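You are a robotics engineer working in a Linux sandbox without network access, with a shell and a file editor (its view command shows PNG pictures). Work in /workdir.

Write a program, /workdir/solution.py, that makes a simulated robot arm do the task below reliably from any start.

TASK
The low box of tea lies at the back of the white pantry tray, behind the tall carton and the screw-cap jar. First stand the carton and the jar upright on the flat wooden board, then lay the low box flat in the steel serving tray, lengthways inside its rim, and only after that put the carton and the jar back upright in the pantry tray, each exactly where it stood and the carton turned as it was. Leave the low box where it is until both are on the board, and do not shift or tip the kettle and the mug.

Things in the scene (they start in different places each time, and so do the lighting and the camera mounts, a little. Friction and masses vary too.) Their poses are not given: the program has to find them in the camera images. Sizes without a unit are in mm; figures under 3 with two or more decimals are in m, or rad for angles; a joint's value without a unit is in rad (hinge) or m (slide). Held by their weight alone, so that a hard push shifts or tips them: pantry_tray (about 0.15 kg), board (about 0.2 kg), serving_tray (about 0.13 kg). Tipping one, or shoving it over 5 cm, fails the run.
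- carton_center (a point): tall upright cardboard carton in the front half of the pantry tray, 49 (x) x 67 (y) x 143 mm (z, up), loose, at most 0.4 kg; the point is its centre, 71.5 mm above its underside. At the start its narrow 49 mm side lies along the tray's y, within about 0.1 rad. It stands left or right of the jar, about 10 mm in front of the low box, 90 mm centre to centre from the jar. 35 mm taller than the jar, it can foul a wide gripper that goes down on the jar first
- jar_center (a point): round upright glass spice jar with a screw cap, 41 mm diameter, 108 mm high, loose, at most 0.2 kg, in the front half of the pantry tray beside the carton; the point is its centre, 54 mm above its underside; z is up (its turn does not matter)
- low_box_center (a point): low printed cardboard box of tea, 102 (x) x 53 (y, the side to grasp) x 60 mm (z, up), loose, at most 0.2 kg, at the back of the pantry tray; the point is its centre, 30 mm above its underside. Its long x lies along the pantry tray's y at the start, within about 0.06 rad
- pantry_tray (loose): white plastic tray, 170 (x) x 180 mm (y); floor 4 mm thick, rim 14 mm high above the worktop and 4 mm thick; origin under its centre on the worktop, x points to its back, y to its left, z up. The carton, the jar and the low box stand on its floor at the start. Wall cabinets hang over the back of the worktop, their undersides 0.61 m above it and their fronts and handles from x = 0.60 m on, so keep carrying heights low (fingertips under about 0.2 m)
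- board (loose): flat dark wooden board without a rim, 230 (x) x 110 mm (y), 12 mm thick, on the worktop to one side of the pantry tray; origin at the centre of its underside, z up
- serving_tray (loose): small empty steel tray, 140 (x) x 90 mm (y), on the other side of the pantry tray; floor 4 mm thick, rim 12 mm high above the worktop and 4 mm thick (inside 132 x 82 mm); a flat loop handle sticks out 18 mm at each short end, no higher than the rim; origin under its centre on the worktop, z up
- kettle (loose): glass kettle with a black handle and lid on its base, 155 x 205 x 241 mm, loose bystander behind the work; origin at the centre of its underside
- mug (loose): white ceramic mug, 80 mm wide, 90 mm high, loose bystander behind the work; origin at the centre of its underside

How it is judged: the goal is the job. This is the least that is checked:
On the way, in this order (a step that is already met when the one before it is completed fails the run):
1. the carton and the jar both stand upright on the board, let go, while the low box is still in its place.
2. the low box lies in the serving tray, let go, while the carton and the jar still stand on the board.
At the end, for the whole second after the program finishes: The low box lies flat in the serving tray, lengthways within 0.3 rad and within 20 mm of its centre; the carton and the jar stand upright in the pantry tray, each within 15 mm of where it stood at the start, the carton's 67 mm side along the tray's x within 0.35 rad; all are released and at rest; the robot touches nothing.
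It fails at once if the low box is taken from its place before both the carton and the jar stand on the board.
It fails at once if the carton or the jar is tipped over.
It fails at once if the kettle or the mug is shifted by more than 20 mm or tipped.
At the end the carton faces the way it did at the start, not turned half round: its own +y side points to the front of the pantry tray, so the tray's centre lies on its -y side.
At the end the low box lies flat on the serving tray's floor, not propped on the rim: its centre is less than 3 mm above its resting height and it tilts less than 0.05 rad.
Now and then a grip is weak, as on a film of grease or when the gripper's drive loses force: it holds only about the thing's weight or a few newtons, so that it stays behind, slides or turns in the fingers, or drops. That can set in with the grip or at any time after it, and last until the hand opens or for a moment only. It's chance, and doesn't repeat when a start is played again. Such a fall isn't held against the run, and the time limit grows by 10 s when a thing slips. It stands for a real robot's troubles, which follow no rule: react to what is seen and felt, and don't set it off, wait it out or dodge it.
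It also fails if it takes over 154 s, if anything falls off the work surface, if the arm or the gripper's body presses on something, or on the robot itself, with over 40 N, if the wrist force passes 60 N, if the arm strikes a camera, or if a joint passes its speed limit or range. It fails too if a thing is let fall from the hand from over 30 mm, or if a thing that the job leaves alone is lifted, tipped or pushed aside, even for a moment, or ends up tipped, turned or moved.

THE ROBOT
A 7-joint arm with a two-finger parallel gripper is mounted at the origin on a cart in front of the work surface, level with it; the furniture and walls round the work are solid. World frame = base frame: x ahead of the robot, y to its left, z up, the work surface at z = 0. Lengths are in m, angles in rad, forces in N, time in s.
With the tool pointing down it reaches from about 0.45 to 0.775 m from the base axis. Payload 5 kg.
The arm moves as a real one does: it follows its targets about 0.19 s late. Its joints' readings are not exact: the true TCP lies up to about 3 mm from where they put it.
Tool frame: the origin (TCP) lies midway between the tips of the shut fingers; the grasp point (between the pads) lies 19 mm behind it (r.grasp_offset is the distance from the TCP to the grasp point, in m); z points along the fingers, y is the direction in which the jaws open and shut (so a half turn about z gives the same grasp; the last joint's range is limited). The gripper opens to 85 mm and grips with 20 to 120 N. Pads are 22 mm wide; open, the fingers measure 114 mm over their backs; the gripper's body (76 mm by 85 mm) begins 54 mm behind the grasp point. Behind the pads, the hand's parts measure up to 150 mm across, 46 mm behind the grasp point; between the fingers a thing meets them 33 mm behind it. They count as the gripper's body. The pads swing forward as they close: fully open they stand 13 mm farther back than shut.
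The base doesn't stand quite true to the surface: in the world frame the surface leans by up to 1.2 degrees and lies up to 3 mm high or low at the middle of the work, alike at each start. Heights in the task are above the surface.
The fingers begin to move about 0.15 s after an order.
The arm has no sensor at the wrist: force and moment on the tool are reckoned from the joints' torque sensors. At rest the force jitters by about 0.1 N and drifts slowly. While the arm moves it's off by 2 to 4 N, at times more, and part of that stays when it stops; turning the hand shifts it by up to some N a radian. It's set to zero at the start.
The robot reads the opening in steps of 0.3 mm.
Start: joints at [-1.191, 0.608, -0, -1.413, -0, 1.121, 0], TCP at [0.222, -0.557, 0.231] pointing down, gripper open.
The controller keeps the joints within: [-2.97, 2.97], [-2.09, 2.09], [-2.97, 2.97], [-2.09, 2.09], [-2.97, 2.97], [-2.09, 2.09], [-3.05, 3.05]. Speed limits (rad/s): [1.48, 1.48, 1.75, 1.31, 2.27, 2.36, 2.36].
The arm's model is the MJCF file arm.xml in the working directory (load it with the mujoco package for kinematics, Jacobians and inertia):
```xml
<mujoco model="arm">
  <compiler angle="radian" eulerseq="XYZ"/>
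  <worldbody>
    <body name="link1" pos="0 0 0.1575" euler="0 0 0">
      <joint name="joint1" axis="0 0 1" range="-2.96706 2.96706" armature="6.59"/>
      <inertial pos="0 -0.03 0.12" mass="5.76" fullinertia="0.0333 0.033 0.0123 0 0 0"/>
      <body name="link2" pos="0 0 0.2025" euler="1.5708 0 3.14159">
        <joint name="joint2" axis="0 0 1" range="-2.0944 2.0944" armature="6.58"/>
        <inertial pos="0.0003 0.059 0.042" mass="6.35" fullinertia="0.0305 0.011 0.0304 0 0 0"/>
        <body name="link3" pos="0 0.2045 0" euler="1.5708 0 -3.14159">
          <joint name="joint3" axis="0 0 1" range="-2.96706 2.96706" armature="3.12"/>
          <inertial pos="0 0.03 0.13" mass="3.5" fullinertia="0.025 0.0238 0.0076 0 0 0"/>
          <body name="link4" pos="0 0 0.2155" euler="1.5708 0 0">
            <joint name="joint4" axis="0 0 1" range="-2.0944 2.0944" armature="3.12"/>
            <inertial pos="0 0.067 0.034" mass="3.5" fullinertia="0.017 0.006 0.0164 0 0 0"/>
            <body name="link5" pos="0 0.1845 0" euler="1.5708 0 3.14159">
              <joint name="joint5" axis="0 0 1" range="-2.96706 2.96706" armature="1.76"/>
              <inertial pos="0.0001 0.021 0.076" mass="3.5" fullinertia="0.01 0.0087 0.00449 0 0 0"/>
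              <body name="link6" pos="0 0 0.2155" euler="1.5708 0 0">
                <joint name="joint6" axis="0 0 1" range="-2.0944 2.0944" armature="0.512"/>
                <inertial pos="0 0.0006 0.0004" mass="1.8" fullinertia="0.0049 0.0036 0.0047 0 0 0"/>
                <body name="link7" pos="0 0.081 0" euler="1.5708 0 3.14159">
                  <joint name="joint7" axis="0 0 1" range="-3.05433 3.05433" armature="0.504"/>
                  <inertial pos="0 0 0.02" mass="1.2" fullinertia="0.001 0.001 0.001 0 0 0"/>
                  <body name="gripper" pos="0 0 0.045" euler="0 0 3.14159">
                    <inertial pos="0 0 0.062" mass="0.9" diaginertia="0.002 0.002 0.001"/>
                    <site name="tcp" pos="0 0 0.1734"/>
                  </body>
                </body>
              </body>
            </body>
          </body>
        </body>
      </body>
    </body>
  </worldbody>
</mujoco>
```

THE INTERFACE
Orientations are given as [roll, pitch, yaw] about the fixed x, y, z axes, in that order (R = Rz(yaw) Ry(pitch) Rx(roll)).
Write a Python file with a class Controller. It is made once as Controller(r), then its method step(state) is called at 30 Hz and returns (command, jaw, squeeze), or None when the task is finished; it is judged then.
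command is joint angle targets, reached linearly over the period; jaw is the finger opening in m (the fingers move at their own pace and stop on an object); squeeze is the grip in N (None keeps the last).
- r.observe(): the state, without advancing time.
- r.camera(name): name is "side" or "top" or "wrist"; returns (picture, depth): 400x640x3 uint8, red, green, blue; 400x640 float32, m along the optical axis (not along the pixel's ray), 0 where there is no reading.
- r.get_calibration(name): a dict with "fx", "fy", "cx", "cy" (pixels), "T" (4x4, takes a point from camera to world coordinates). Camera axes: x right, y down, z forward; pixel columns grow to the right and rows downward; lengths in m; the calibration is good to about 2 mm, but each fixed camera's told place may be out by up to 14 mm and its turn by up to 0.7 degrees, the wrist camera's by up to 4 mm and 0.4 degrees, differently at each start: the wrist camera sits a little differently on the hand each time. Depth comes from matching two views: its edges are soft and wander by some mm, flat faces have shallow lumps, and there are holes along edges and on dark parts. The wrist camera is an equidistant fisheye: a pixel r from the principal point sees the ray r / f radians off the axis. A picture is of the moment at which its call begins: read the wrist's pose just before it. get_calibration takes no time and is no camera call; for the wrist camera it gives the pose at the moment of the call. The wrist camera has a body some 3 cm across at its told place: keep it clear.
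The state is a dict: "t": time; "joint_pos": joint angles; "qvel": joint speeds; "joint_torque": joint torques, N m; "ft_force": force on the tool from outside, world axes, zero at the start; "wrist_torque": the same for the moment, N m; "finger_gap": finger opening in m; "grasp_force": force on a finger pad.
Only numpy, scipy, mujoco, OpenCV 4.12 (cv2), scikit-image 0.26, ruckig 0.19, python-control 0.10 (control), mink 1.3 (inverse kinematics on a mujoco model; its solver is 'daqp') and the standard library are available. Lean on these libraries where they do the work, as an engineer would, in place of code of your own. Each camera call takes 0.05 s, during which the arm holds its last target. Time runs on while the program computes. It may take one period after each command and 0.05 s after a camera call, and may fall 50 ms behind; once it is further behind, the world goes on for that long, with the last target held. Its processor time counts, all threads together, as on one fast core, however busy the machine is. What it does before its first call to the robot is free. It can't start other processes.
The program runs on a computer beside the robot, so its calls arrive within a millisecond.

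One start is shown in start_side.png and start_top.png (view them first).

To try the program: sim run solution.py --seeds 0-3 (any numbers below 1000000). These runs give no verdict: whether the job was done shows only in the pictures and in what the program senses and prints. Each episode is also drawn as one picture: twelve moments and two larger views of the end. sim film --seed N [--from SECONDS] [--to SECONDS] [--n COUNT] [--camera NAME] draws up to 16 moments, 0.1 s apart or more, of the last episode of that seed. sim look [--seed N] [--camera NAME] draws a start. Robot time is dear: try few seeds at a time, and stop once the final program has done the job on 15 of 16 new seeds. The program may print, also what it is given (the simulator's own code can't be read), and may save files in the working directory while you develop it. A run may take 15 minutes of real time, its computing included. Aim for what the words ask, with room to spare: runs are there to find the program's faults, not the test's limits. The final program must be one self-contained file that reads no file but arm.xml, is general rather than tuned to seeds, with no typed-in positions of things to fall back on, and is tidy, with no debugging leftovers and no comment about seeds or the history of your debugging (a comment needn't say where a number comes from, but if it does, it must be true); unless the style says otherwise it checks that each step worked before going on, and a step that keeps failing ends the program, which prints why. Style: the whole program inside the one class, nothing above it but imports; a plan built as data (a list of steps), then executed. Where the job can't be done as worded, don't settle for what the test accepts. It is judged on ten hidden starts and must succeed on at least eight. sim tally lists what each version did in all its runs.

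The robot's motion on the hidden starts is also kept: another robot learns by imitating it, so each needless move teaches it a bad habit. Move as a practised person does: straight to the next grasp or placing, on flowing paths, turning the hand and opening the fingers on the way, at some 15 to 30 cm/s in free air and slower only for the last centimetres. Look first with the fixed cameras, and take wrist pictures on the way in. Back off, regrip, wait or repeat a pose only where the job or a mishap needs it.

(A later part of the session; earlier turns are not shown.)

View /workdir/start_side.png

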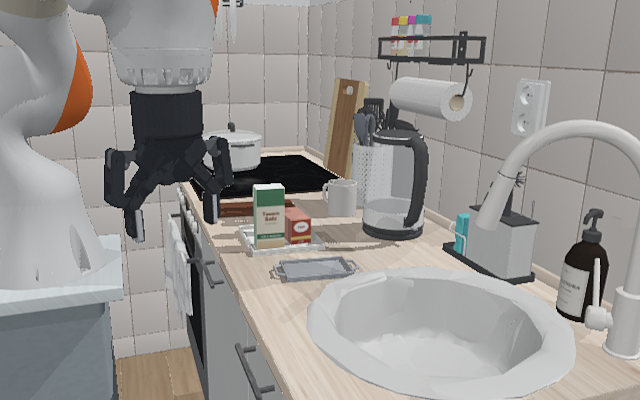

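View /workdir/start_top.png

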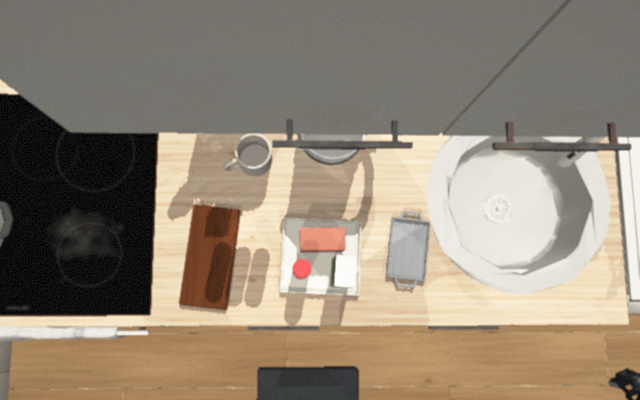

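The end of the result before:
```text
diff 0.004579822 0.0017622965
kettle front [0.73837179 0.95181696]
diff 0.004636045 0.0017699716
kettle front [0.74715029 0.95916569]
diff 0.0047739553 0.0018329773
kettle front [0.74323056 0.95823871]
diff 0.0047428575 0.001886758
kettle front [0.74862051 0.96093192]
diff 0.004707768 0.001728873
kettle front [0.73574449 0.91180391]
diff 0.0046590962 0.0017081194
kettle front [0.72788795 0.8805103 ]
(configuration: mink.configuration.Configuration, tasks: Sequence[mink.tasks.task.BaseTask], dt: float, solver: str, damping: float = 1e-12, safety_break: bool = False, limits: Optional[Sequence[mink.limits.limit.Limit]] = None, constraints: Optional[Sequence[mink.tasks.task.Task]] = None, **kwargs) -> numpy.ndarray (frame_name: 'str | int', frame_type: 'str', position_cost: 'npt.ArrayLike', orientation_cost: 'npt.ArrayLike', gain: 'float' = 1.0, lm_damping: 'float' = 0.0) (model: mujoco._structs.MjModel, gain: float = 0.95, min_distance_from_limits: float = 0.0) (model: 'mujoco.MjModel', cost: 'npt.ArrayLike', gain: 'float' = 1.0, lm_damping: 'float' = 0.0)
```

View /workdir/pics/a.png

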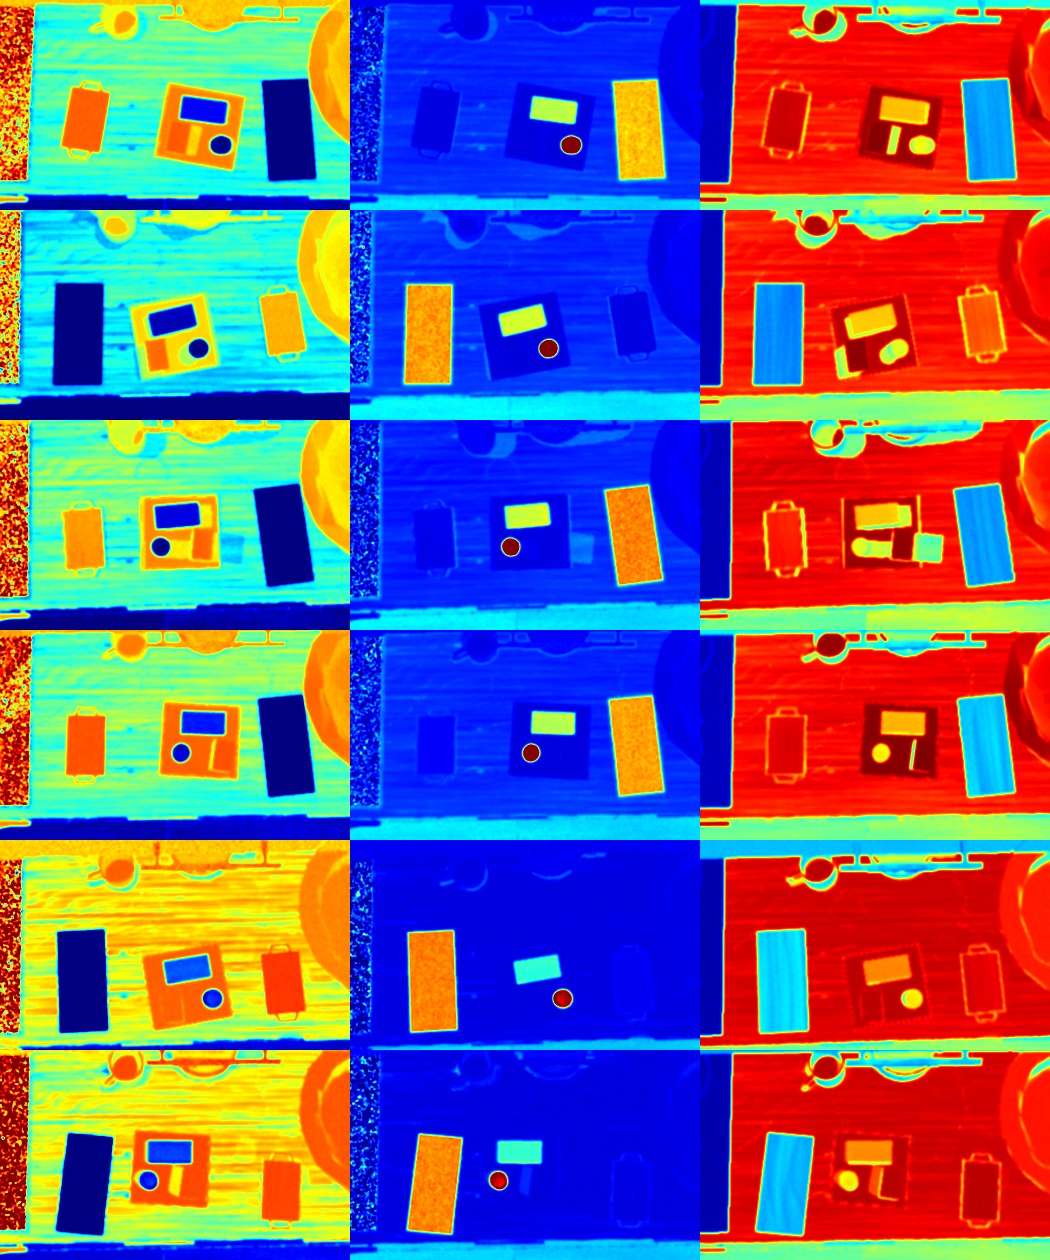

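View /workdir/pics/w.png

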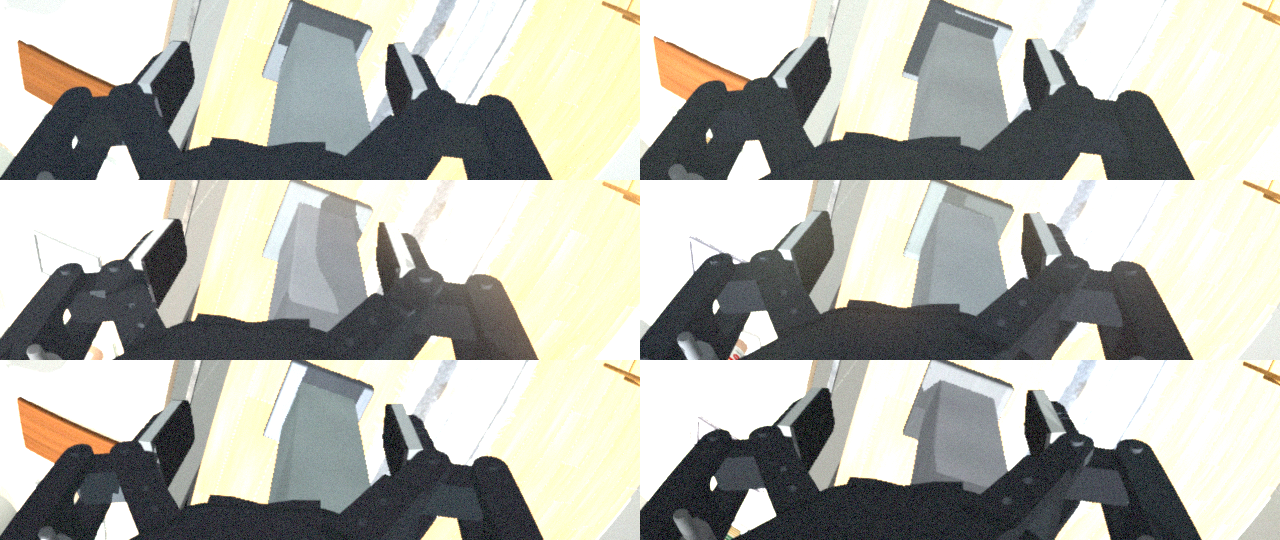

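```bash
cd /workdir; cat > v3.py <<'E'
import pickle,numpy as np,cv2,mujoco
m=mujoco.MjModel.from_xml_path('arm.xml');D=mujoco.MjData(m)
np.set_printoptions(precision=4,suppress=True)
ims=[]
for i in range(6):
    d=pickle.load(open(f'data/g{i}.pkl','rb'))
    D.qpos[:]=d['st']['joint_pos'];mujoco.mj_kinematics(m,D);R=D.site_xmat[0].reshape(3,3);p=D.site_xpos[0]
    (im,dep),c=d['wrist']
    v,u=np.mgrid[:400,:640];x=(u-c['cx'])/c['fx'];y=(v-c['cy'])/c['fy'];r=np.hypot(x,y);k=np.tan(r)/r
    P=np.stack([x*k*dep,y*k*dep,dep],-1)@c['T'][:3,:3].T+c['T'][:3,3]
    Q=(P-p)@R
    if i==0: print(R,(c['T'][:3,3]-p)@R, R.T@c['T'][:3,:3])
    ok=(dep>0)&(dep<.2)
    q=Q[ok]
    out=[]
    for s in(-1,1):
        f=q[(q[:,1]*s>.03)&(q[:,1]*s<.06)&(q[:,2]>-.042)&(q[:,2]<-.02)&(abs(q[:,0])<.02)]
        out+= [len(f),np.percentile(f[:,0],[5,50,95]),np.percentile(f[:,1]*s,[5,25,50,95])]
    print(i,*out)
    a=np.zeros((400,1000),'u1')
    for (c0,o) in((1,330),(0,830)):
        uu=(q[:,c0]*4000+o).astype(int);vv=(-q[:,2]*4000+10).astype(int);g=(uu>=0)&(uu<1000)&(vv>=0)&(vv<400);a[vv[g],uu[g]]=255
        a[:,o]=128
    a[10]=128;a[:,330-171]=128;a[:,330+171]=128;a[:,830-44]=128;a[:,830+44]=128
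    ims.append(a[:300])
cv2.imwrite('pics/w.png',np.hstack([np.vstack(ims[:3]),np.vstack(ims[3:])]))
E
python v3.py
```

View /workdir/pics/w.png

```text
[[ 0.3707 -0.9288  0.0001]
 [-0.9288 -0.3707 -0.0001]
 [ 0.0001 -0.     -1.    ]] [ 0.0738  0.016  -0.1423] [[ 0.0005 -0.9575 -0.2883]
 [ 1.      0.0008 -0.0012]
 [ 0.0014 -0.2883  0.9575]]
0 1473 [-0.0103  0.0032  0.0092] [0.041  0.0414 0.0417 0.053 ] 1206 [-0.0086  0.0057  0.0098] [0.0438 0.0441 0.0457 0.0559]
1 1397 [-0.0095  0.0031  0.0096] [0.045  0.0455 0.0459 0.0544] 1276 [-0.0071  0.0062  0.0098] [0.0396 0.04   0.0423 0.0523]
2 1352 [-0.0111  0.0036  0.0087] [0.0417 0.0421 0.0426 0.0523] 1278 [-0.0096  0.0043  0.0083] [0.0429 0.0433 0.0452 0.0553]
3 1321 [-0.0079  0.0062  0.0118] [0.0419 0.0423 0.0426 0.0516] 1065 [-0.0051  0.0092  0.012 ] [0.0424 0.0429 0.0448 0.0551]
4 1466 [-0.0078  0.0061  0.0121] [0.0422 0.0426 0.0429 0.0522] 1163 [-0.0013  0.0094  0.0127] [0.0425 0.0429 0.0448 0.0548]
5 1496 [-0.0051  0.0083  0.0144] [0.0413 0.0417 0.042  0.0512] 1208 [-0.0014  0.0112  0.0142] [0.0434 0.0437 0.0453 0.0555]
```

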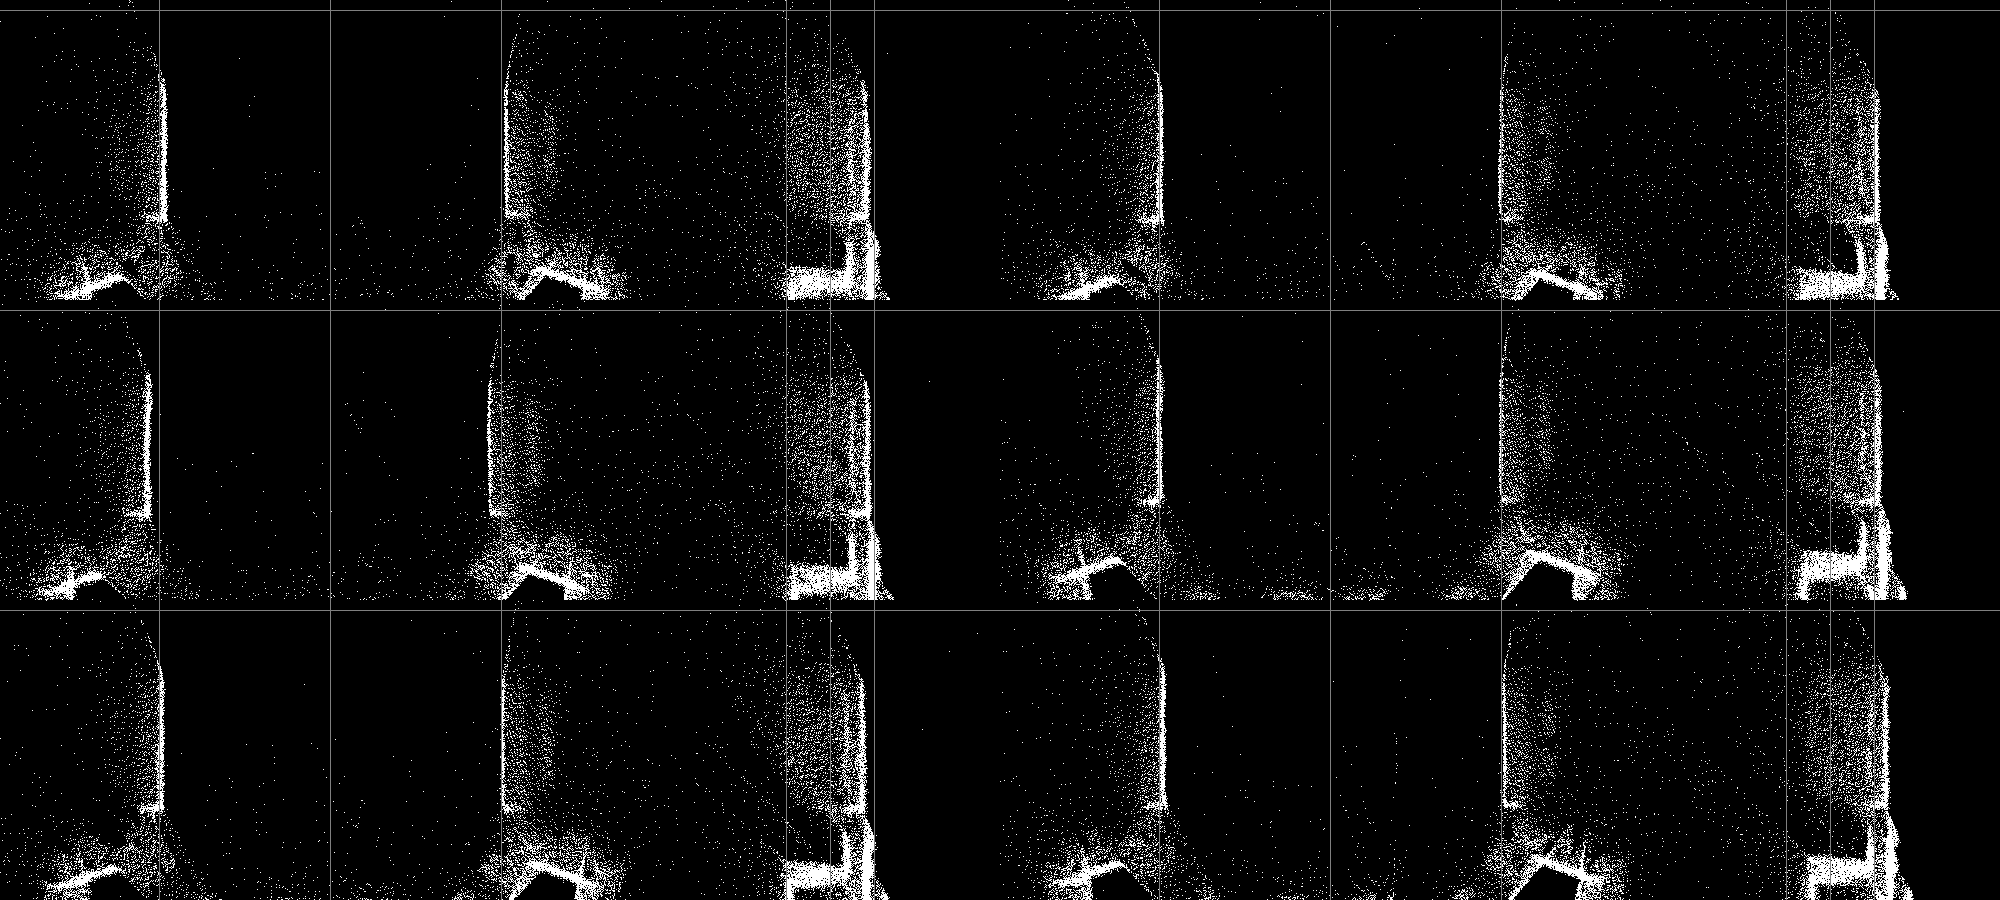

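```bash
cd /workdir; cat > solution.py <<'E'
from types import SimpleNamespace

import cv2
import mink
import mujoco
import numpy as np
from scipy.spatial.transform import Rotation


class Controller:
    DT = 1 / 30
    SIZE = {"carton": (0.067, 0.049, 0.143), "jar": (0.041, 0.041, 0.108),
            "box": (0.102, 0.053, 0.060), "board": (0.230, 0.110, 0.012),
            "serving": (0.140, 0.090, 0.012)}
    ITEMS = ("carton", "jar", "box")
    FLOOR, RIM = 0.004, 0.014
    DEPTH = {"carton": 0.042, "jar": 0.037, "box": 0.038}
    SQUEEZE = {"carton": 50.0, "jar": 40.0, "box": 35.0}
    OPEN = 0.085
    FAST, CARRY, SLOW, CREEP = 0.28, 0.20, 0.09, 0.015
    ACCEL = 0.8
    METRIC = np.array([1, 1, 1, 0.16])

    class Failure(Exception):
        pass

    def __init__(self, r):
        self.r = r
        model = mujoco.MjModel.from_xml_path("arm.xml")
        self.ik, self.fk = mink.Configuration(model), mink.Configuration(model)
        self.tool_task = mink.FrameTask("tcp", "site", 1.0, 0.3)
        self.posture_task = mink.PostureTask(model, [0, 0, 0.05, 0, 0, 0, 0])
        self.posture_task.set_target(np.zeros(7))
        self.limits = [mink.ConfigurationLimit(model, min_distance_from_limits=0.02)]
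        self.frame = np.eye(4)
        self.drive_frame = np.eye(4)
        self.mount = np.zeros(3)
        self.jaw, self.squeeze = self.OPEN, 40.0
        self.pose, self.home = {}, {}
        self.refined = set()
        self.path = np.empty((0, 4))
        self.script = self.run()

    def step(self, state):
        self.state = state
        try:
            next(self.script)
        except StopIteration:
            return None
        except self.Failure as why:
            print(f"Stopped at {state['t']:.1f} s: {why}")
            return None
        if len(self.path):
            self.target, self.path = self.path[0], self.path[1:]
        return self.solve(self.target), self.jaw, self.squeeze

    def run(self):
        self.ik.update(self.state["joint_pos"])
        self.target = self.hand()
        self.survey()
        self.calibrate_wrist()
        near, far = sorted(("carton", "jar"), key=lambda n: np.linalg.norm(self.pose[n][:2] - self.pose["board"][:2]))
        self.near = near
        plan = [(near, "board_back"), (far, "board_front"), ("box", "serving"), (far, "home"), (near, "home")]
        for name, site in plan:
            yield from self.pick(name)
            yield from self.place(name, site)
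        self.route([(self.target + [0, 0, 0.085, 0], self.FAST, 0)])
        yield from self.settle()

    # motion
    def tool(self, q=None):
        self.fk.update(self.state["joint_pos"] if q is None else q)
        return self.fk.get_transform_frame_to_world("tcp", "site").as_matrix()

    def hand(self):
        T = np.linalg.solve(self.drive_frame, self.tool())
        return np.r_[T[:3, 3], np.arctan2(T[1, 0], T[0, 0])]

    def solve(self, pose):
        self.drive_frame += 0.15 * (self.frame - self.drive_frame)
        T = np.eye(4)
        T[:3, :3] = Rotation.from_euler("xyz", [np.pi, 0, pose[3]]).as_matrix()
        T[:3, 3] = pose[:3]
        self.tool_task.set_target(mink.SE3.from_matrix(self.drive_frame @ T))
        for _ in range(3):
            v = mink.solve_ik(self.ik, [self.tool_task, self.posture_task], self.DT, "daqp", 1e-6, limits=self.limits)
            self.ik.integrate_inplace(v, self.DT)
        return self.ik.q.copy()

    def route(self, legs):
        corners = np.array([self.target] + [leg[0] for leg in legs]) * self.METRIC
        points, caps = [corners[:1]], [[0.0]]
        for i, (_, speed, cut) in enumerate(legs, 1):
            back = points[-1][-1] - corners[i]
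            ahead = corners[min(i + 1, len(legs))] - corners[i]
            cut_in, cut_out = np.broadcast_to(cut, 2)
            a = corners[i] + back * min(1.0, cut_in / (np.linalg.norm(back) + 1e-9))
            b = corners[i] + ahead * min(0.5 if i + 1 < len(legs) and np.any(legs[i][2]) else 1.0, cut_out / (np.linalg.norm(ahead) + 1e-9))
            u = np.linspace(0, 1, 61)[1:, None]
            points += [points[-1][-1] * (1 - u) + a * u, (1 - u) ** 2 * a + 2 * u * (1 - u) * corners[i] + u ** 2 * b]
            caps.append(np.full(2 * len(u), speed))
        points, caps = np.vstack(points), np.concatenate(caps)
        along = np.r_[0, np.cumsum(np.linalg.norm(np.diff(points, axis=0), axis=1) + 1e-9)]
        s, ds = np.linspace(0, along[-1], int(along[-1] / 0.001) + 5, retstep=True)
        points = np.column_stack([np.interp(s, along, c) for c in points.T])
        bend = np.linalg.norm(np.gradient(np.gradient(points, ds, axis=0), ds, axis=0), axis=1)
        v = np.minimum(caps[np.searchsorted(along, s).clip(0, len(caps) - 1)], np.sqrt(self.ACCEL / (bend + 1e-6)))
        v[0] = v[-1] = 0
        gain = 2 * self.ACCEL * s
        v2 = np.minimum(np.minimum.accumulate(v ** 2 - gain) + gain, np.minimum.accumulate((v ** 2 + gain)[::-1])[::-1] - gain)
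        v = np.sqrt(v2.clip(0))
        t = np.r_[0, np.cumsum(2 * ds / (v[1:] + v[:-1]))]
        ticks = np.interp(np.arange(-self.DT, t[-1] + 3 * self.DT, self.DT), t, s)
        ticks = np.convolve(ticks, np.ones(3) / 3, "valid")
        self.path = np.column_stack([np.interp(ticks, s, c) for c in points.T])

    def steer(self, goal, seconds):
        n = max(int(seconds / self.DT), 1)
        path = self.path if len(self.path) else self.target[None]
        path = np.pad(path, ((0, max(n - len(path), 0)), (0, 0)), "edge")
        u = np.minimum(np.arange(1, len(path) + 1) / n, 1)[:, None]
        self.path = path + (goal - path[-1]) * u * u * (3 - 2 * u)

    def remaining(self):
        return np.linalg.norm(np.diff(self.path[:, :3], axis=0), axis=1).sum()

    def settle(self, tolerance=0.002):
        while len(self.path):
            yield
        for _ in range(20):
            if np.linalg.norm((self.hand() - self.target)[:3]) < tolerance:
                return
            yield

    @staticmethod
    def heading(yaw):
        return np.array([np.cos(yaw), np.sin(yaw), 0, 0])

    @staticmethod
    def nearest(yaw, to):
        return to + (yaw - to + np.pi / 2) % np.pi - np.pi / 2

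    @staticmethod
    def at_height(pose, z):
        return np.array([pose[0], pose[1], z, pose[3]])

    def top(self, name):
        return self.pose[name][2] + self.SIZE[name][2]

    def pantry_yaw(self):
        return self.nearest(self.home.get("box", self.pose["box"])[3] + np.pi / 2, 0)

    def grasp_pose(self, name, yaw):
        p = self.pose[name]
        return np.r_[p[:2], self.top(name) - self.DEPTH[name], yaw if name == "jar" else self.nearest(p[3], yaw)]

    def pick(self, name):
        start = self.target
        yaw = self.pose[name][3]
        if name not in self.home:
            if name == "jar":
                yaw = self.pantry_yaw()
                if name == self.near:
                    yaw = self.nearest(yaw + np.pi / 2, start[3])
            elif name == "box":
                yaw = self.nearest(yaw, (start[3] + self.pose["serving"][3]) / 2)
        goal = self.grasp_pose(name, yaw)
        line = np.linspace(start[:2], goal[:2], 30)
        cruise = 0.03 + max(self.top(n) for n in self.ITEMS if np.linalg.norm(line - self.pose[n][:2], axis=1).min() < 0.125)
        hover = self.at_height(goal, self.top(name))
        legs = []
        if start[2] < cruise:
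            legs.append((self.at_height(start, cruise), self.FAST, (0.03, 0.05)))
        else:
            cruise = 0.2
        legs += [(self.at_height(goal, cruise), self.FAST, (0.06, cruise - hover[2])), (hover, self.FAST, 0), (goal, self.SLOW, 0)]
        self.route(legs)
        for distance in (0.33, 0.27, 0.21, 0.15, 0.11, 0.08, 0.06):
            if self.remaining() < distance:
                continue
            while self.remaining() > distance:
                if self.hand()[2] > cruise - 0.03:
                    self.jaw = min(self.OPEN, self.SIZE[name][1] + 0.032)
                yield
            self.look(name)
            goal = self.grasp_pose(name, yaw)
            self.steer(goal, 0.35)
        yield from self.settle(0.004)
        self.jaw, self.squeeze = 0.0, self.SQUEEZE[name]
        for _ in range(30):
            yield
        self.pose[name][3] = goal[3]
        self.home.setdefault(name, self.pose[name].copy())
        self.hang = goal[2] - self.pose[name][2]

    def site(self, name, site):
        if site == "home":
            return self.home[name].copy()
        if site == "serving":
            return self.at_height(self.pose["serving"], self.FLOOR)
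        board = self.pose["board"]
        spot = board + self.heading(board[3]) * (0.05 if site == "board_back" else -0.05)
        return np.r_[spot[:2], self.top("board"), self.pose[name][3]]

    def place(self, name, site):
        start = self.target
        up = np.array([0, 0, 1.0, 0])
        goal = self.site(name, site) + self.hang * up
        z = self.RIM + 0.016 + self.hang
        a, b = self.at_height(start, z), self.at_height(goal, z)
        via = []
        if name != "box":
            back, left = self.heading(self.pantry_yaw()), self.heading(self.pantry_yaw() + np.pi / 2)
            inner, outer = (b, a) if site == "home" else (a, b)
            if site != "home":
                inner -= 0.004 * back
                side = np.sign((outer - inner) @ left)
                if (outer - inner) @ back > 0:
                    via = [(inner + left * ((self.pose["box"] - inner) @ left + side * 0.10), self.CARRY, 0.04)]
        self.route([(a, self.SLOW, (0.010, 0.02))] + via + [(b, self.CARRY, (0.02, 0.010)), (goal + 0.004 * up, self.SLOW, 0), (goal - 0.008 * up, self.CREEP, 0)])
        rest = []
        k = 0
        while len(self.path):
            k += 1
            if k % 9 == 0 and self.remaining() > 0.02:
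                self.snap("wrist")
            fz = self.state["ft_force"][2]
            h = self.hand()
            if h[2] > goal[2] + 0.005 or np.linalg.norm((h - goal)[:2]) > 0.01:
                rest = rest[-3:] + [fz]
            elif fz > np.mean(rest) + 6:
                break
            yield
        print(name, site, 'touch', (self.hand() - goal).round(4), (self.target - goal).round(4))
        self.path = self.at_height(self.target, self.hand()[2])[None]
        for _ in range(6):
            yield
        self.jaw = min(self.OPEN, self.SIZE[name][1] + 0.032)
        for _ in range(15):
            yield
        self.pose[name] = self.site(name, site)

    # perception
    def snap(self, camera):
        c = self.r.get_calibration(camera)
        tool = self.tool(self.r.observe()["joint_pos"])
        picture, depth = self.r.camera(camera)
        T = np.array(c["T"])
        if camera == "wrist":
            T[:3, 3] += tool[:3, :3] @ self.mount
        return SimpleNamespace(picture=picture, depth=depth, T=T, tool=tool, fisheye=camera == "wrist",
                               focal=np.array([c["fx"], c["fy"]]), centre=np.array([c["cx"], c["cy"]]))

    @staticmethod
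    def cloud(view, frame, stride):
        depth = view.depth[::stride, ::stride]
        rows, cols = np.nonzero(depth)
        rays = (np.c_[cols, rows] * stride - view.centre) / view.focal
        if view.fisheye:
            angle = np.linalg.norm(rays, axis=1, keepdims=True) + 1e-9
            rays *= np.tan(angle) / angle
        T = np.linalg.solve(frame, view.T)
        return (np.c_[rays, np.ones(len(rays))] * depth[rows, cols, None]) @ T[:3, :3].T + T[:3, 3]

    def section(self, view, centre, half, z, cell):
        xs, ys = (c + cell * np.arange(-int(h / cell), int(h / cell) + 1) for c, h in zip(centre, half))
        T = np.linalg.solve(self.frame, view.T)
        R = T[:3, :3].astype(np.float32)
        dx, dy = np.float32(xs - T[0, 3])[:, None], np.float32(ys - T[1, 3])[None]
        x, y, d = (dx * R[0, k] + dy * R[1, k] + np.float32(z - T[2, 3]) * R[2, k] for k in range(3))
        radius = np.hypot(x, y) + 1e-9
        scale = np.arctan2(radius, d) / radius if view.fisheye else 1 / d
        u, v = (np.float32(w * scale * f + c) for w, f, c in zip((x, y), view.focal, view.centre))
        depth = cv2.remap(view.depth, u, v, cv2.INTER_NEAREST)
        height = np.where(depth > 0, T[2, 3] + (z - T[2, 3]) * depth / d, np.nan)
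        colour = cv2.remap(view.picture, u, v, cv2.INTER_LINEAR).astype(np.float32) + 1
        return xs, ys, height, colour

    def outside(self, name, dx, dy, yaw):
        length, width, _ = self.SIZE[name]
        if name == "jar":
            return np.hypot(dx, dy) - width / 2
        c, s = np.cos(yaw), np.sin(yaw)
        return np.maximum(abs(c * dx + s * dy) - length / 2, abs(c * dy - s * dx) - width / 2)

    def locate(self, view, name, guess, reach, turn):
        cell, tolerance, band = (0.0012, 0.005, 0.007) if view.fisheye else (0.003, 0.014, 0.012)
        if name == "board":
            cell = 0.003
        z = guess[2] + self.SIZE[name][2]
        n = int((np.hypot(*self.SIZE[name][:2]) / 2 + band) / cell)
        xs, ys, height, colour = self.section(view, guess[:2], np.broadcast_to(reach, 2) + n * cell, z, cell)
        red, green, blue = colour.transpose(2, 0, 1)
        if name in self.ITEMS:
            seen = height < z + tolerance
            match = height > z - tolerance
        else:
            seen = height < z + 0.018
            if name == "board":
                match = (red > 1.35 * green) & (height > -0.02)
            else:
                tint = 2 * blue / (red + green)
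                flat = (abs(height) < 0.02) & (green > 60)
                if flat.sum() < 100:
                    return guess, 0.0, 0.0
                match = flat & (tint > (np.percentile(tint[flat], 30) + 1) / 2)
        evidence = np.float32(seen * (2.0 * match - 1))
        dx, dy = np.float32(np.mgrid[-n:n + 1, -n:n + 1] * cell)
        yaws = guess[3] + (np.zeros(1) if name == "jar" else np.arange(-turn, turn + 0.01, 0.05))
        scores = []
        for yaw in yaws:
            d = self.outside(name, dx, dy, yaw)
            template = np.float32(np.clip(-d / (band / 2), -1, 1) * np.clip((band - d) / cell, 0, 1))
            scores.append(cv2.matchTemplate(evidence, template, cv2.TM_CCORR) / abs(template).sum())
        scores = np.array(scores)
        peak = np.unravel_index(scores.argmax(), scores.shape)
        best = []
        for axis, values in enumerate((yaws, xs[n:-n], ys[n:-n])):
            i = peak[axis]
            if 0 < i < len(values) - 1:
                lo, mid, hi = scores[peak[:axis] + (slice(i - 1, i + 2),) + peak[axis + 1:]]
                i += 0.5 * (hi - lo) / (2 * mid - lo - hi + 1e-9)
            best.append(np.interp(i, np.arange(len(values)), values))
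        yaw, x, y = best
        d = self.outside(name, xs[:, None] - x, ys[None] - y, yaw)
        face = (d < -0.005) & (evidence > 0)
        base = guess[2]
        if face.any():
            base = np.median(height[face]) - (self.FLOOR if name == "serving" else self.SIZE[name][2])
        return np.array([x, y, base, yaw]), scores.max(), seen[abs(d) < band].mean()

    @staticmethod
    def fit_plane(points):
        design = np.c_[points[:, :2], np.ones(len(points))]
        plane = np.array([0, 0, np.median(points[:, 2])])
        for width in (0.012, 0.008, 0.005, 0.003, 0.002, 0.002):
            weight = 1 / (1 + ((points[:, 2] - design @ plane) / width) ** 2) ** 2
            plane = np.linalg.solve(design.T @ (design * weight[:, None]), design.T @ (weight * points[:, 2]))
        frame = np.eye(4)
        frame[:3, :3] = Rotation.from_rotvec([plane[1], -plane[0], 0]).as_matrix()
        frame[2, 3] = plane[2]
        return frame

    def survey(self):
        view = self.snap("top")
        view.depth = cv2.medianBlur(view.depth, 3)
        p = self.cloud(view, self.frame, 3)
        view.T = np.linalg.solve(self.fit_plane(p[(abs(p[:, 2]) < 0.05) & (np.hypot(p[:, 0], p[:, 1]) < 0.775)]), view.T)
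        for name in self.SIZE:
            guess = np.array([0.55, 0, self.FLOOR * (name in self.ITEMS), np.pi / 2 * (name == "box")])
            pose, score, _ = self.locate(view, name, guess, (0.2, 0.5), 0.7)
            print(name, pose.round(3), round(score, 2))
            self.pose[name] = self.at_height(pose, guess[2])

    def calibrate_wrist(self):
        view = self.snap("wrist")
        p = self.cloud(view, view.tool, 1)
        p = p[(abs(p[:, 0]) < 0.02) & (abs(abs(p[:, 1]) - 0.045) < 0.015) & (abs(p[:, 2] + 0.031) < 0.011)]
        left, right = p[p[:, 1] > 0, 1], p[p[:, 1] < 0, 1]
        if min(len(left), len(right)) > 200:
            self.mount = np.array([0.011 - np.percentile(p[:, 0], 90), -(np.percentile(left, 15) + np.percentile(right, 85)) / 2, 0])

    def look(self, name):
        view = self.snap("wrist")
        if not self.home:
            p = self.cloud(view, np.eye(4), 5)
            p = p[(abs(p[:, 2]) < 0.025) & (np.linalg.norm(p[:, :2] - self.pose["box"][:2], axis=1) < 0.35)]
            for n, margin in (("board", 0.025), ("serving", 0.03), ("box", 0.05), ("jar", 0.04), ("carton", 0.04)):
                p = p[self.outside(n, *(p[:, :2] - self.pose[n][:2]).T, self.pose[n][3]) > margin]
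            if len(p) > 500:
                self.frame = self.fit_plane(p)
        for n in self.SIZE:
            if n != name and n in self.refined:
                continue
            pose, score, seen = self.locate(view, n, self.pose[n], 0.035, 0.15)
            if score > 0.55 and seen > 0.7:
                if not self.refined:
                    for m in self.SIZE:
                        if m != n:
                            self.pose[m][:2] += pose[:2] - self.pose[n][:2]
                self.refined.add(n)
                self.pose[n] = pose
E
cat > devwrap.txt <<'E'


import pickle as _pk, time as _tm
_Base = Controller
class Controller(_Base):
    def __init__(s, r):
        super().__init__(r); s._log=[]; s._views=[]
    def snap(s, cam):
        v=super().snap(cam)
        s._views.append(dict(vars(v), t=s.state['t'], frame=s.frame.copy(), pose={k:p.copy() for k,p in s.pose.items()}, rem=s.remaining(), jaw=s.jaw)); return v
    def step(s, st):
        try: out=super().step(st)
        except Exception:
            import traceback; print(traceback.format_exc()); out=None
        s._log.append(dict(st, hand=s.hand(), target=s.target.copy(), jaw=s.jaw, cmd=None if out is None else out[0]))
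        if out is None:
            s.snap('top'); s.snap('side'); s.snap('wrist')
            f='data/r_%d.pkl'%_tm.time_ns(); _pk.dump((s._log,s._views),open(f,'wb')); print('LOG',f)
        return out
E
cat > go.sh <<'E'
cd /workdir; cat solution.py devwrap.txt $2 > dev.py; sim run dev.py --seeds $1 > out.txt 2>&1
awk '/^seed/{s=$2; sub(":","",s)} /LOG/{system("mv " $2 " data/run" s ".pkl")}' out.txt; grep -v LOG out.txt
E
cat > off.py <<'E'
import pickle,time,numpy as np
from solution import Controller
class R:
    grasp_offset=.0187
    def __init__(s,d): s.d=d
    def camera(s,n): return s.d[n][0]
    def get_calibration(s,n): return s.d[n][1]
    def observe(s): return s.d['st']
for i in range(6):
    d=pickle.load(open(f'data/g{i}.pkl','rb')); c=Controller(R(d)); t=time.process_time(); o=c.step(d['st']); t1=time.process_time()
    for k in range(5): o=c.step(d['st'])
    print(i,t1-t,(time.process_time()-t1)/5,c.mount,len(c.path),o[0].round(3))
E
python off.py
```

```text
carton [ 0.487  0.05   0.001 -0.226] 0.75
jar [ 0.471 -0.037 -0.001  0.   ] 0.7
box [ 0.545 -0.008  0.003  1.451] 0.87
board [ 0.507 -0.203 -0.001  0.047] 0.97
serving [ 0.53   0.256 -0.003 -0.16 ] 0.97
0 1.4771550429999998 0.003714411200000001 [ 0.00171646 -0.00137102  0.        ] 89 [-1.177  0.592  0.    -1.441 -0.     1.109 -0.985]
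carton [ 0.43   0.09  -0.     0.173] 0.76
jar [0.444 0.005 0.001 0.   ] 0.9
box [0.508 0.054 0.003 1.804] 0.89
board [ 0.482  0.268 -0.002 -0.019] 0.97
serving [ 0.497 -0.197 -0.001  0.13 ] 0.96
1 0.620888517 0.0034531961999999085 [0.00147938 0.0027602  0.        ] 102 [-1.179  0.59   0.    -1.444 -0.     1.108 -0.992]
carton [ 0.494 -0.006  0.001 -0.014] 0.8
jar [0.492 0.086 0.001 0.   ] 0.89
box [0.567 0.044 0.    1.672] 0.8
board [ 0.519 -0.202 -0.001  0.093] 0.98
serving [ 0.522  0.258 -0.001  0.057] 0.97
2 0.6078888249999999 0.0033631407999999753 [ 0.0027387  -0.00058861  0.        ] 94 [-1.177  0.593  0.    -1.44  -0.     1.109 -0.99 ]
carton [ 0.486 -0.063  0.001  0.012] 0.8
jar [0.491 0.022 0.003 0.   ] 0.88
box [ 0.563 -0.026  0.002  1.574] 0.79
board [ 0.512 -0.218 -0.001  0.079] 0.97
serving [ 0.518  0.241 -0.003 -0.014] 0.97
3 0.7751950079999999 0.00345447099999987 [-0.00070735 -0.00026645  0.        ] 89 [-1.177  0.594  0.    -1.439 -0.     1.109 -0.99 ]
carton [ 0.421  0.058 -0.001 -0.01 ] 0.76
jar [ 0.436 -0.034 -0.001  0.   ] 0.86
box [0.502 0.015 0.002 1.69 ] 0.93
board [ 0.487  0.249 -0.004  0.019] 0.98
serving [ 0.469 -0.205 -0.001  0.023] 0.9
4 0.7676439500000001 0.0034406333999999817 [-0.00127772 -0.00014413  0.        ] 98 [-1.179  0.59   0.    -1.444 -0.     1.108 -0.992]
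carton [ 0.474  0.007  0.    -0.211] 0.82
jar [ 0.484  0.1   -0.001  0.   ] 0.83
box [ 0.553  0.054 -0.     1.582] 0.89
board [ 0.488  0.248 -0.004 -0.113] 0.96
serving [ 0.46  -0.204 -0.001 -0.101] 0.9
5 0.7868155429999995 0.0033984788000001485 [-0.00308748 -0.00099453  0.        ] 103 [-1.178  0.591  0.    -1.443 -0.     1.108 -0.986]
```

```bash
cd /workdir; sed -i 's|self.path = np.column_stack(\[np.interp(ticks, s, c) for c in points.T\])$|& / self.METRIC|' solution.py; grep -n "/ self.METRIC" solution.py; python off.py | tail -1; time bash go.sh 4; ls pics
```

```text
116:        self.path = np.column_stack([np.interp(ticks, s, c) for c in points.T]) / self.METRIC
5 0.5193194190000003 0.0030874168000000423 [-0.00308748 -0.00099453  0.        ] 103 [-1.178  0.591  0.    -1.443 -0.     1.108  0.019]
seed 4: stopped at 38.97 s: the force at the wrist passed 60 N (38.97 s, 0.11 s of it while the program computed)
  peaks (forces smoothed over 0.04 s; joint_speed as a share of its limit): {'wrist_N': 60.44, 'joint_speed': 0.48}
  printed:
    carton [ 0.421  0.058 -0.001 -0.01 ] 0.76
    jar [ 0.436 -0.034 -0.001  0.   ] 0.86
    box [0.502 0.015 0.002 1.69 ] 0.93
    board [ 0.487  0.249 -0.004  0.019] 0.98
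    serving [ 0.469 -0.205 -0.001  0.023] 0.9
    carton board_back touch [-0.0001 -0.0001 -0.0002  0.0001] [ 0.      0.     -0.0031  0.    ]
    jar board_front touch [ 0.     -0.     -0.0001  0.0001] [ 0.      0.     -0.0031  0.    ]
    box serving touch [-0.      0.      0.0005 -0.0002] [ 0.      0.     -0.0025  0.    ]
    jar home touch [-0.      0.      0.0001 -0.0001] [ 0.      0.     -0.0029  0.    ]
    carton home touch [ 0.      0.     -0.0001  0.    ] [ 0.      0.     -0.0031  0.    ]
seed 4 drawn, picture: /workdir/pics/film_7_4.png
1 run
a.png
b.png
film_7_4.png
w.png

real	1m45.090s
user	0m0.042s
sys	0m0.033s
```

View /workdir/pics/film_7_4.png

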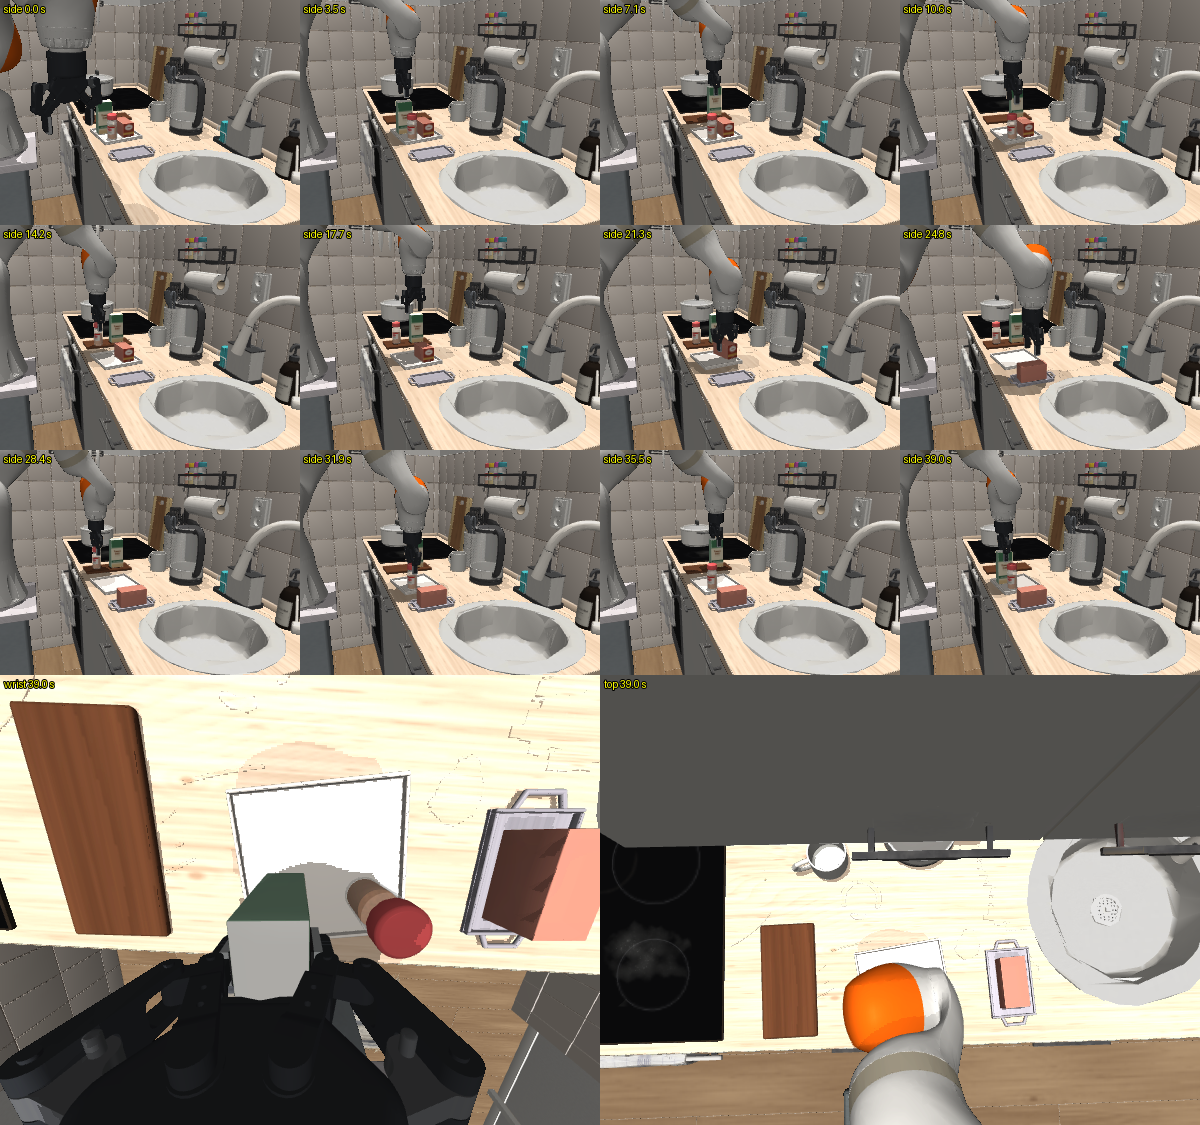

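```bash
cd /workdir; cat > devwrap.txt <<'E'


import pickle as _pk, time as _tm
_Base = Controller
class Controller(_Base):
    def __init__(s, r):
        super().__init__(r); f='data/r_%d.pkl'%_tm.time_ns(); s._f=open(f,'wb',buffering=0); print('LOG',f)
    def snap(s, cam):
        v=super().snap(cam)
        _pk.dump(('v',dict(vars(v), t=s.state['t'], frame=s.frame.copy(), pose={k:p.copy() for k,p in s.pose.items()}, rem=s.remaining(), jaw=s.jaw)),s._f); return v
    def step(s, st):
        try: out=super().step(st)
        except Exception:
            import traceback; print(traceback.format_exc()); out=None
        _pk.dump(('l',dict(st, hand=s.hand(), target=s.target.copy(), jaw=s.jaw, cmd=None if out is None else out[0])),s._f)
        if out is None:
            s.snap('top'); s.snap('side'); s.snap('wrist')
        return out
E
cat > ld.py <<'E'
import pickle,numpy as np
np.set_printoptions(precision=4,suppress=True,linewidth=200)
def load(s):
    L,V=[],[];f=open(f'data/run{s}.pkl','rb')
    while 1:
        try:k,d=pickle.load(f)
        except Exception:break
        (L if k=='l' else V).append(d)
    return L,V
E
sed -i 's/0.28, 0.20, 0.09, 0.015/0.28, 0.20, 0.09, 0.006/; s/(goal + 0.004 \* up/(goal + 0.003 * up/; s/goal\[2\] + 0.005 or/goal[2] + 0.002 or/; s/np.mean(rest) + 6/np.mean(rest) + 4/' solution.py; time bash go.sh 5-6; python -c "import matplotlib"
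```

```text
seed 5: stopped at 22.47 s: the program stopped with an error, or used up its computing time (22.47 s, 0.53 s of it while the program computed)
  peaks (forces smoothed over 0.04 s; joint_speed as a share of its limit): {'wrist_N': 22.03, 'joint_speed': 0.61}
  printed:
    Traceback (most recent call last):
      File "/workdir/dev.py", line 398, in step
        _pk.dump(('l',dict(st, hand=s.hand(), target=s.target.copy(), jaw=s.jaw, cmd=None if out is None else out[0])),s._f)
        ~~~~~~~~^^^^^^^^^^^^^^^^^^^^^^^^^^^^^^^^^^^^^^^^^^^^^^^^^^^^^^^^^^^^^^^^^^^^^^^^^^^^^^^^^^^^^^^^^^^^^^^^^^^^^^^^^^^^
    OSError: [Errno 27] File too large
    carton [ 0.474  0.007  0.    -0.211] 0.82
    jar [ 0.484  0.1   -0.001  0.   ] 0.83
    box [ 0.553  0.054 -0.     1.582] 0.89
    board [ 0.488  0.248 -0.004 -0.113] 0.96
    serving [ 0.46  -0.204 -0.001 -0.101] 0.9
    jar board_back touch [-0.     -0.      0.0008  0.    ] [ 0.      0.     -0.0004  0.    ]
    carton board_front touch [ 0.     -0.      0.0001 -0.0001] [-0.      0.     -0.0011  0.    ]
    Traceback (most recent call last):
      File "/workdir/dev.py", line 395, in step
        try: out=super().step(st)
                 ~~~~~~~~~~~~^^^^
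      File "/workdir/dev.py", line 47, in step
        next(self.script)
        ~~~~^^^^^^^^^^^^^
      File "/workdir/dev.py", line 67, in run
        yield from self.place(name, site)
      File "/workdir/dev.py", line 227, in place
        self.snap("wrist")
        ~~~~~~~~~^^^^^^^^^
      File "/workdir/dev.py", line 393, in snap
        _pk.dump(('v',dict(vars(v), t=s.state['t'], frame=s.frame.copy(), pose={k:p.copy() for k,p in s.pose.items()}, rem=s.remaining(), jaw=s.jaw)),s._f); return v
        ~~~~~~~~^^^^^^^^^^^^^^^^^^^^^^^^^^^^^^^^^^^^^^^^^^^^^^^^^^^^^^^^^^^^^^^^^^^^^^^^^^^^^^^^^^^^^^^^^^^^^^^^^^^^^^^^^^^^^^^^^^^^^^^^^^^^^^^^^^^^^^^^^^^
    OSError: [Errno 27] File too large
seed 6: stopped at 23.11 s: the program stopped with an error, or used up its computing time (23.11 s, 0.97 s of it while the program computed)
  peaks (forces smoothed over 0.04 s; joint_speed as a share of its limit): {'wrist_N': 16.69, 'joint_speed': 0.65}
  printed:
    Traceback (most recent call last):
      File "/workdir/dev.py", line 398, in step
        _pk.dump(('l',dict(st, hand=s.hand(), target=s.target.copy(), jaw=s.jaw, cmd=None if out is None else out[0])),s._f)
        ~~~~~~~~^^^^^^^^^^^^^^^^^^^^^^^^^^^^^^^^^^^^^^^^^^^^^^^^^^^^^^^^^^^^^^^^^^^^^^^^^^^^^^^^^^^^^^^^^^^^^^^^^^^^^^^^^^^^
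    OSError: [Errno 27] File too large
    carton [ 0.466  0.048 -0.001 -0.082] 0.74
    jar [ 0.46  -0.039  0.001  0.   ] 0.83
    box [ 5.340e-01 -6.000e-03 -1.000e-03  1.579e+00] 0.8
    board [ 0.527  0.246 -0.003 -0.037] 0.95
    serving [ 0.517 -0.22  -0.002  0.065] 0.82
    carton board_back touch [-0.0001 -0.0001 -0.0003 -0.    ] [ 0.      0.     -0.0014  0.    ]
    jar board_front touch [-0.     -0.     -0.0002 -0.0001] [-0.      0.     -0.0014 -0.    ]
    Traceback (most recent call last):
      File "/workdir/dev.py", line 395, in step
        try: out=super().step(st)
                 ~~~~~~~~~~~~^^^^
      File "/workdir/dev.py", line 47, in step
        next(self.script)
        ~~~~^^^^^^^^^^^^^
      File "/workdir/dev.py", line 67, in run
        yield from self.place(name, site)
      File "/workdir/dev.py", line 227, in place
        self.snap("wrist")
        ~~~~~~~~~^^^^^^^^^
      File "/workdir/dev.py", line 393, in snap
        _pk.dump(('v',dict(vars(v), t=s.state['t'], frame=s.frame.copy(), pose={k:p.copy() for k,p in s.pose.items()}, rem=s.remaining(), jaw=s.jaw)),s._f); return v
        ~~~~~~~~^^^^^^^^^^^^^^^^^^^^^^^^^^^^^^^^^^^^^^^^^^^^^^^^^^^^^^^^^^^^^^^^^^^^^^^^^^^^^^^^^^^^^^^^^^^^^^^^^^^^^^^^^^^^^^^^^^^^^^^^^^^^^^^^^^^^^^^^^^^
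    OSError: [Errno 27] File too large
seed 5 drawn, picture: /workdir/pics/film_9_5.png
seed 6 drawn, picture: /workdir/pics/film_9_6.png
2 run

real	2m37.749s
user	0m0.058s
sys	0m0.052s
```

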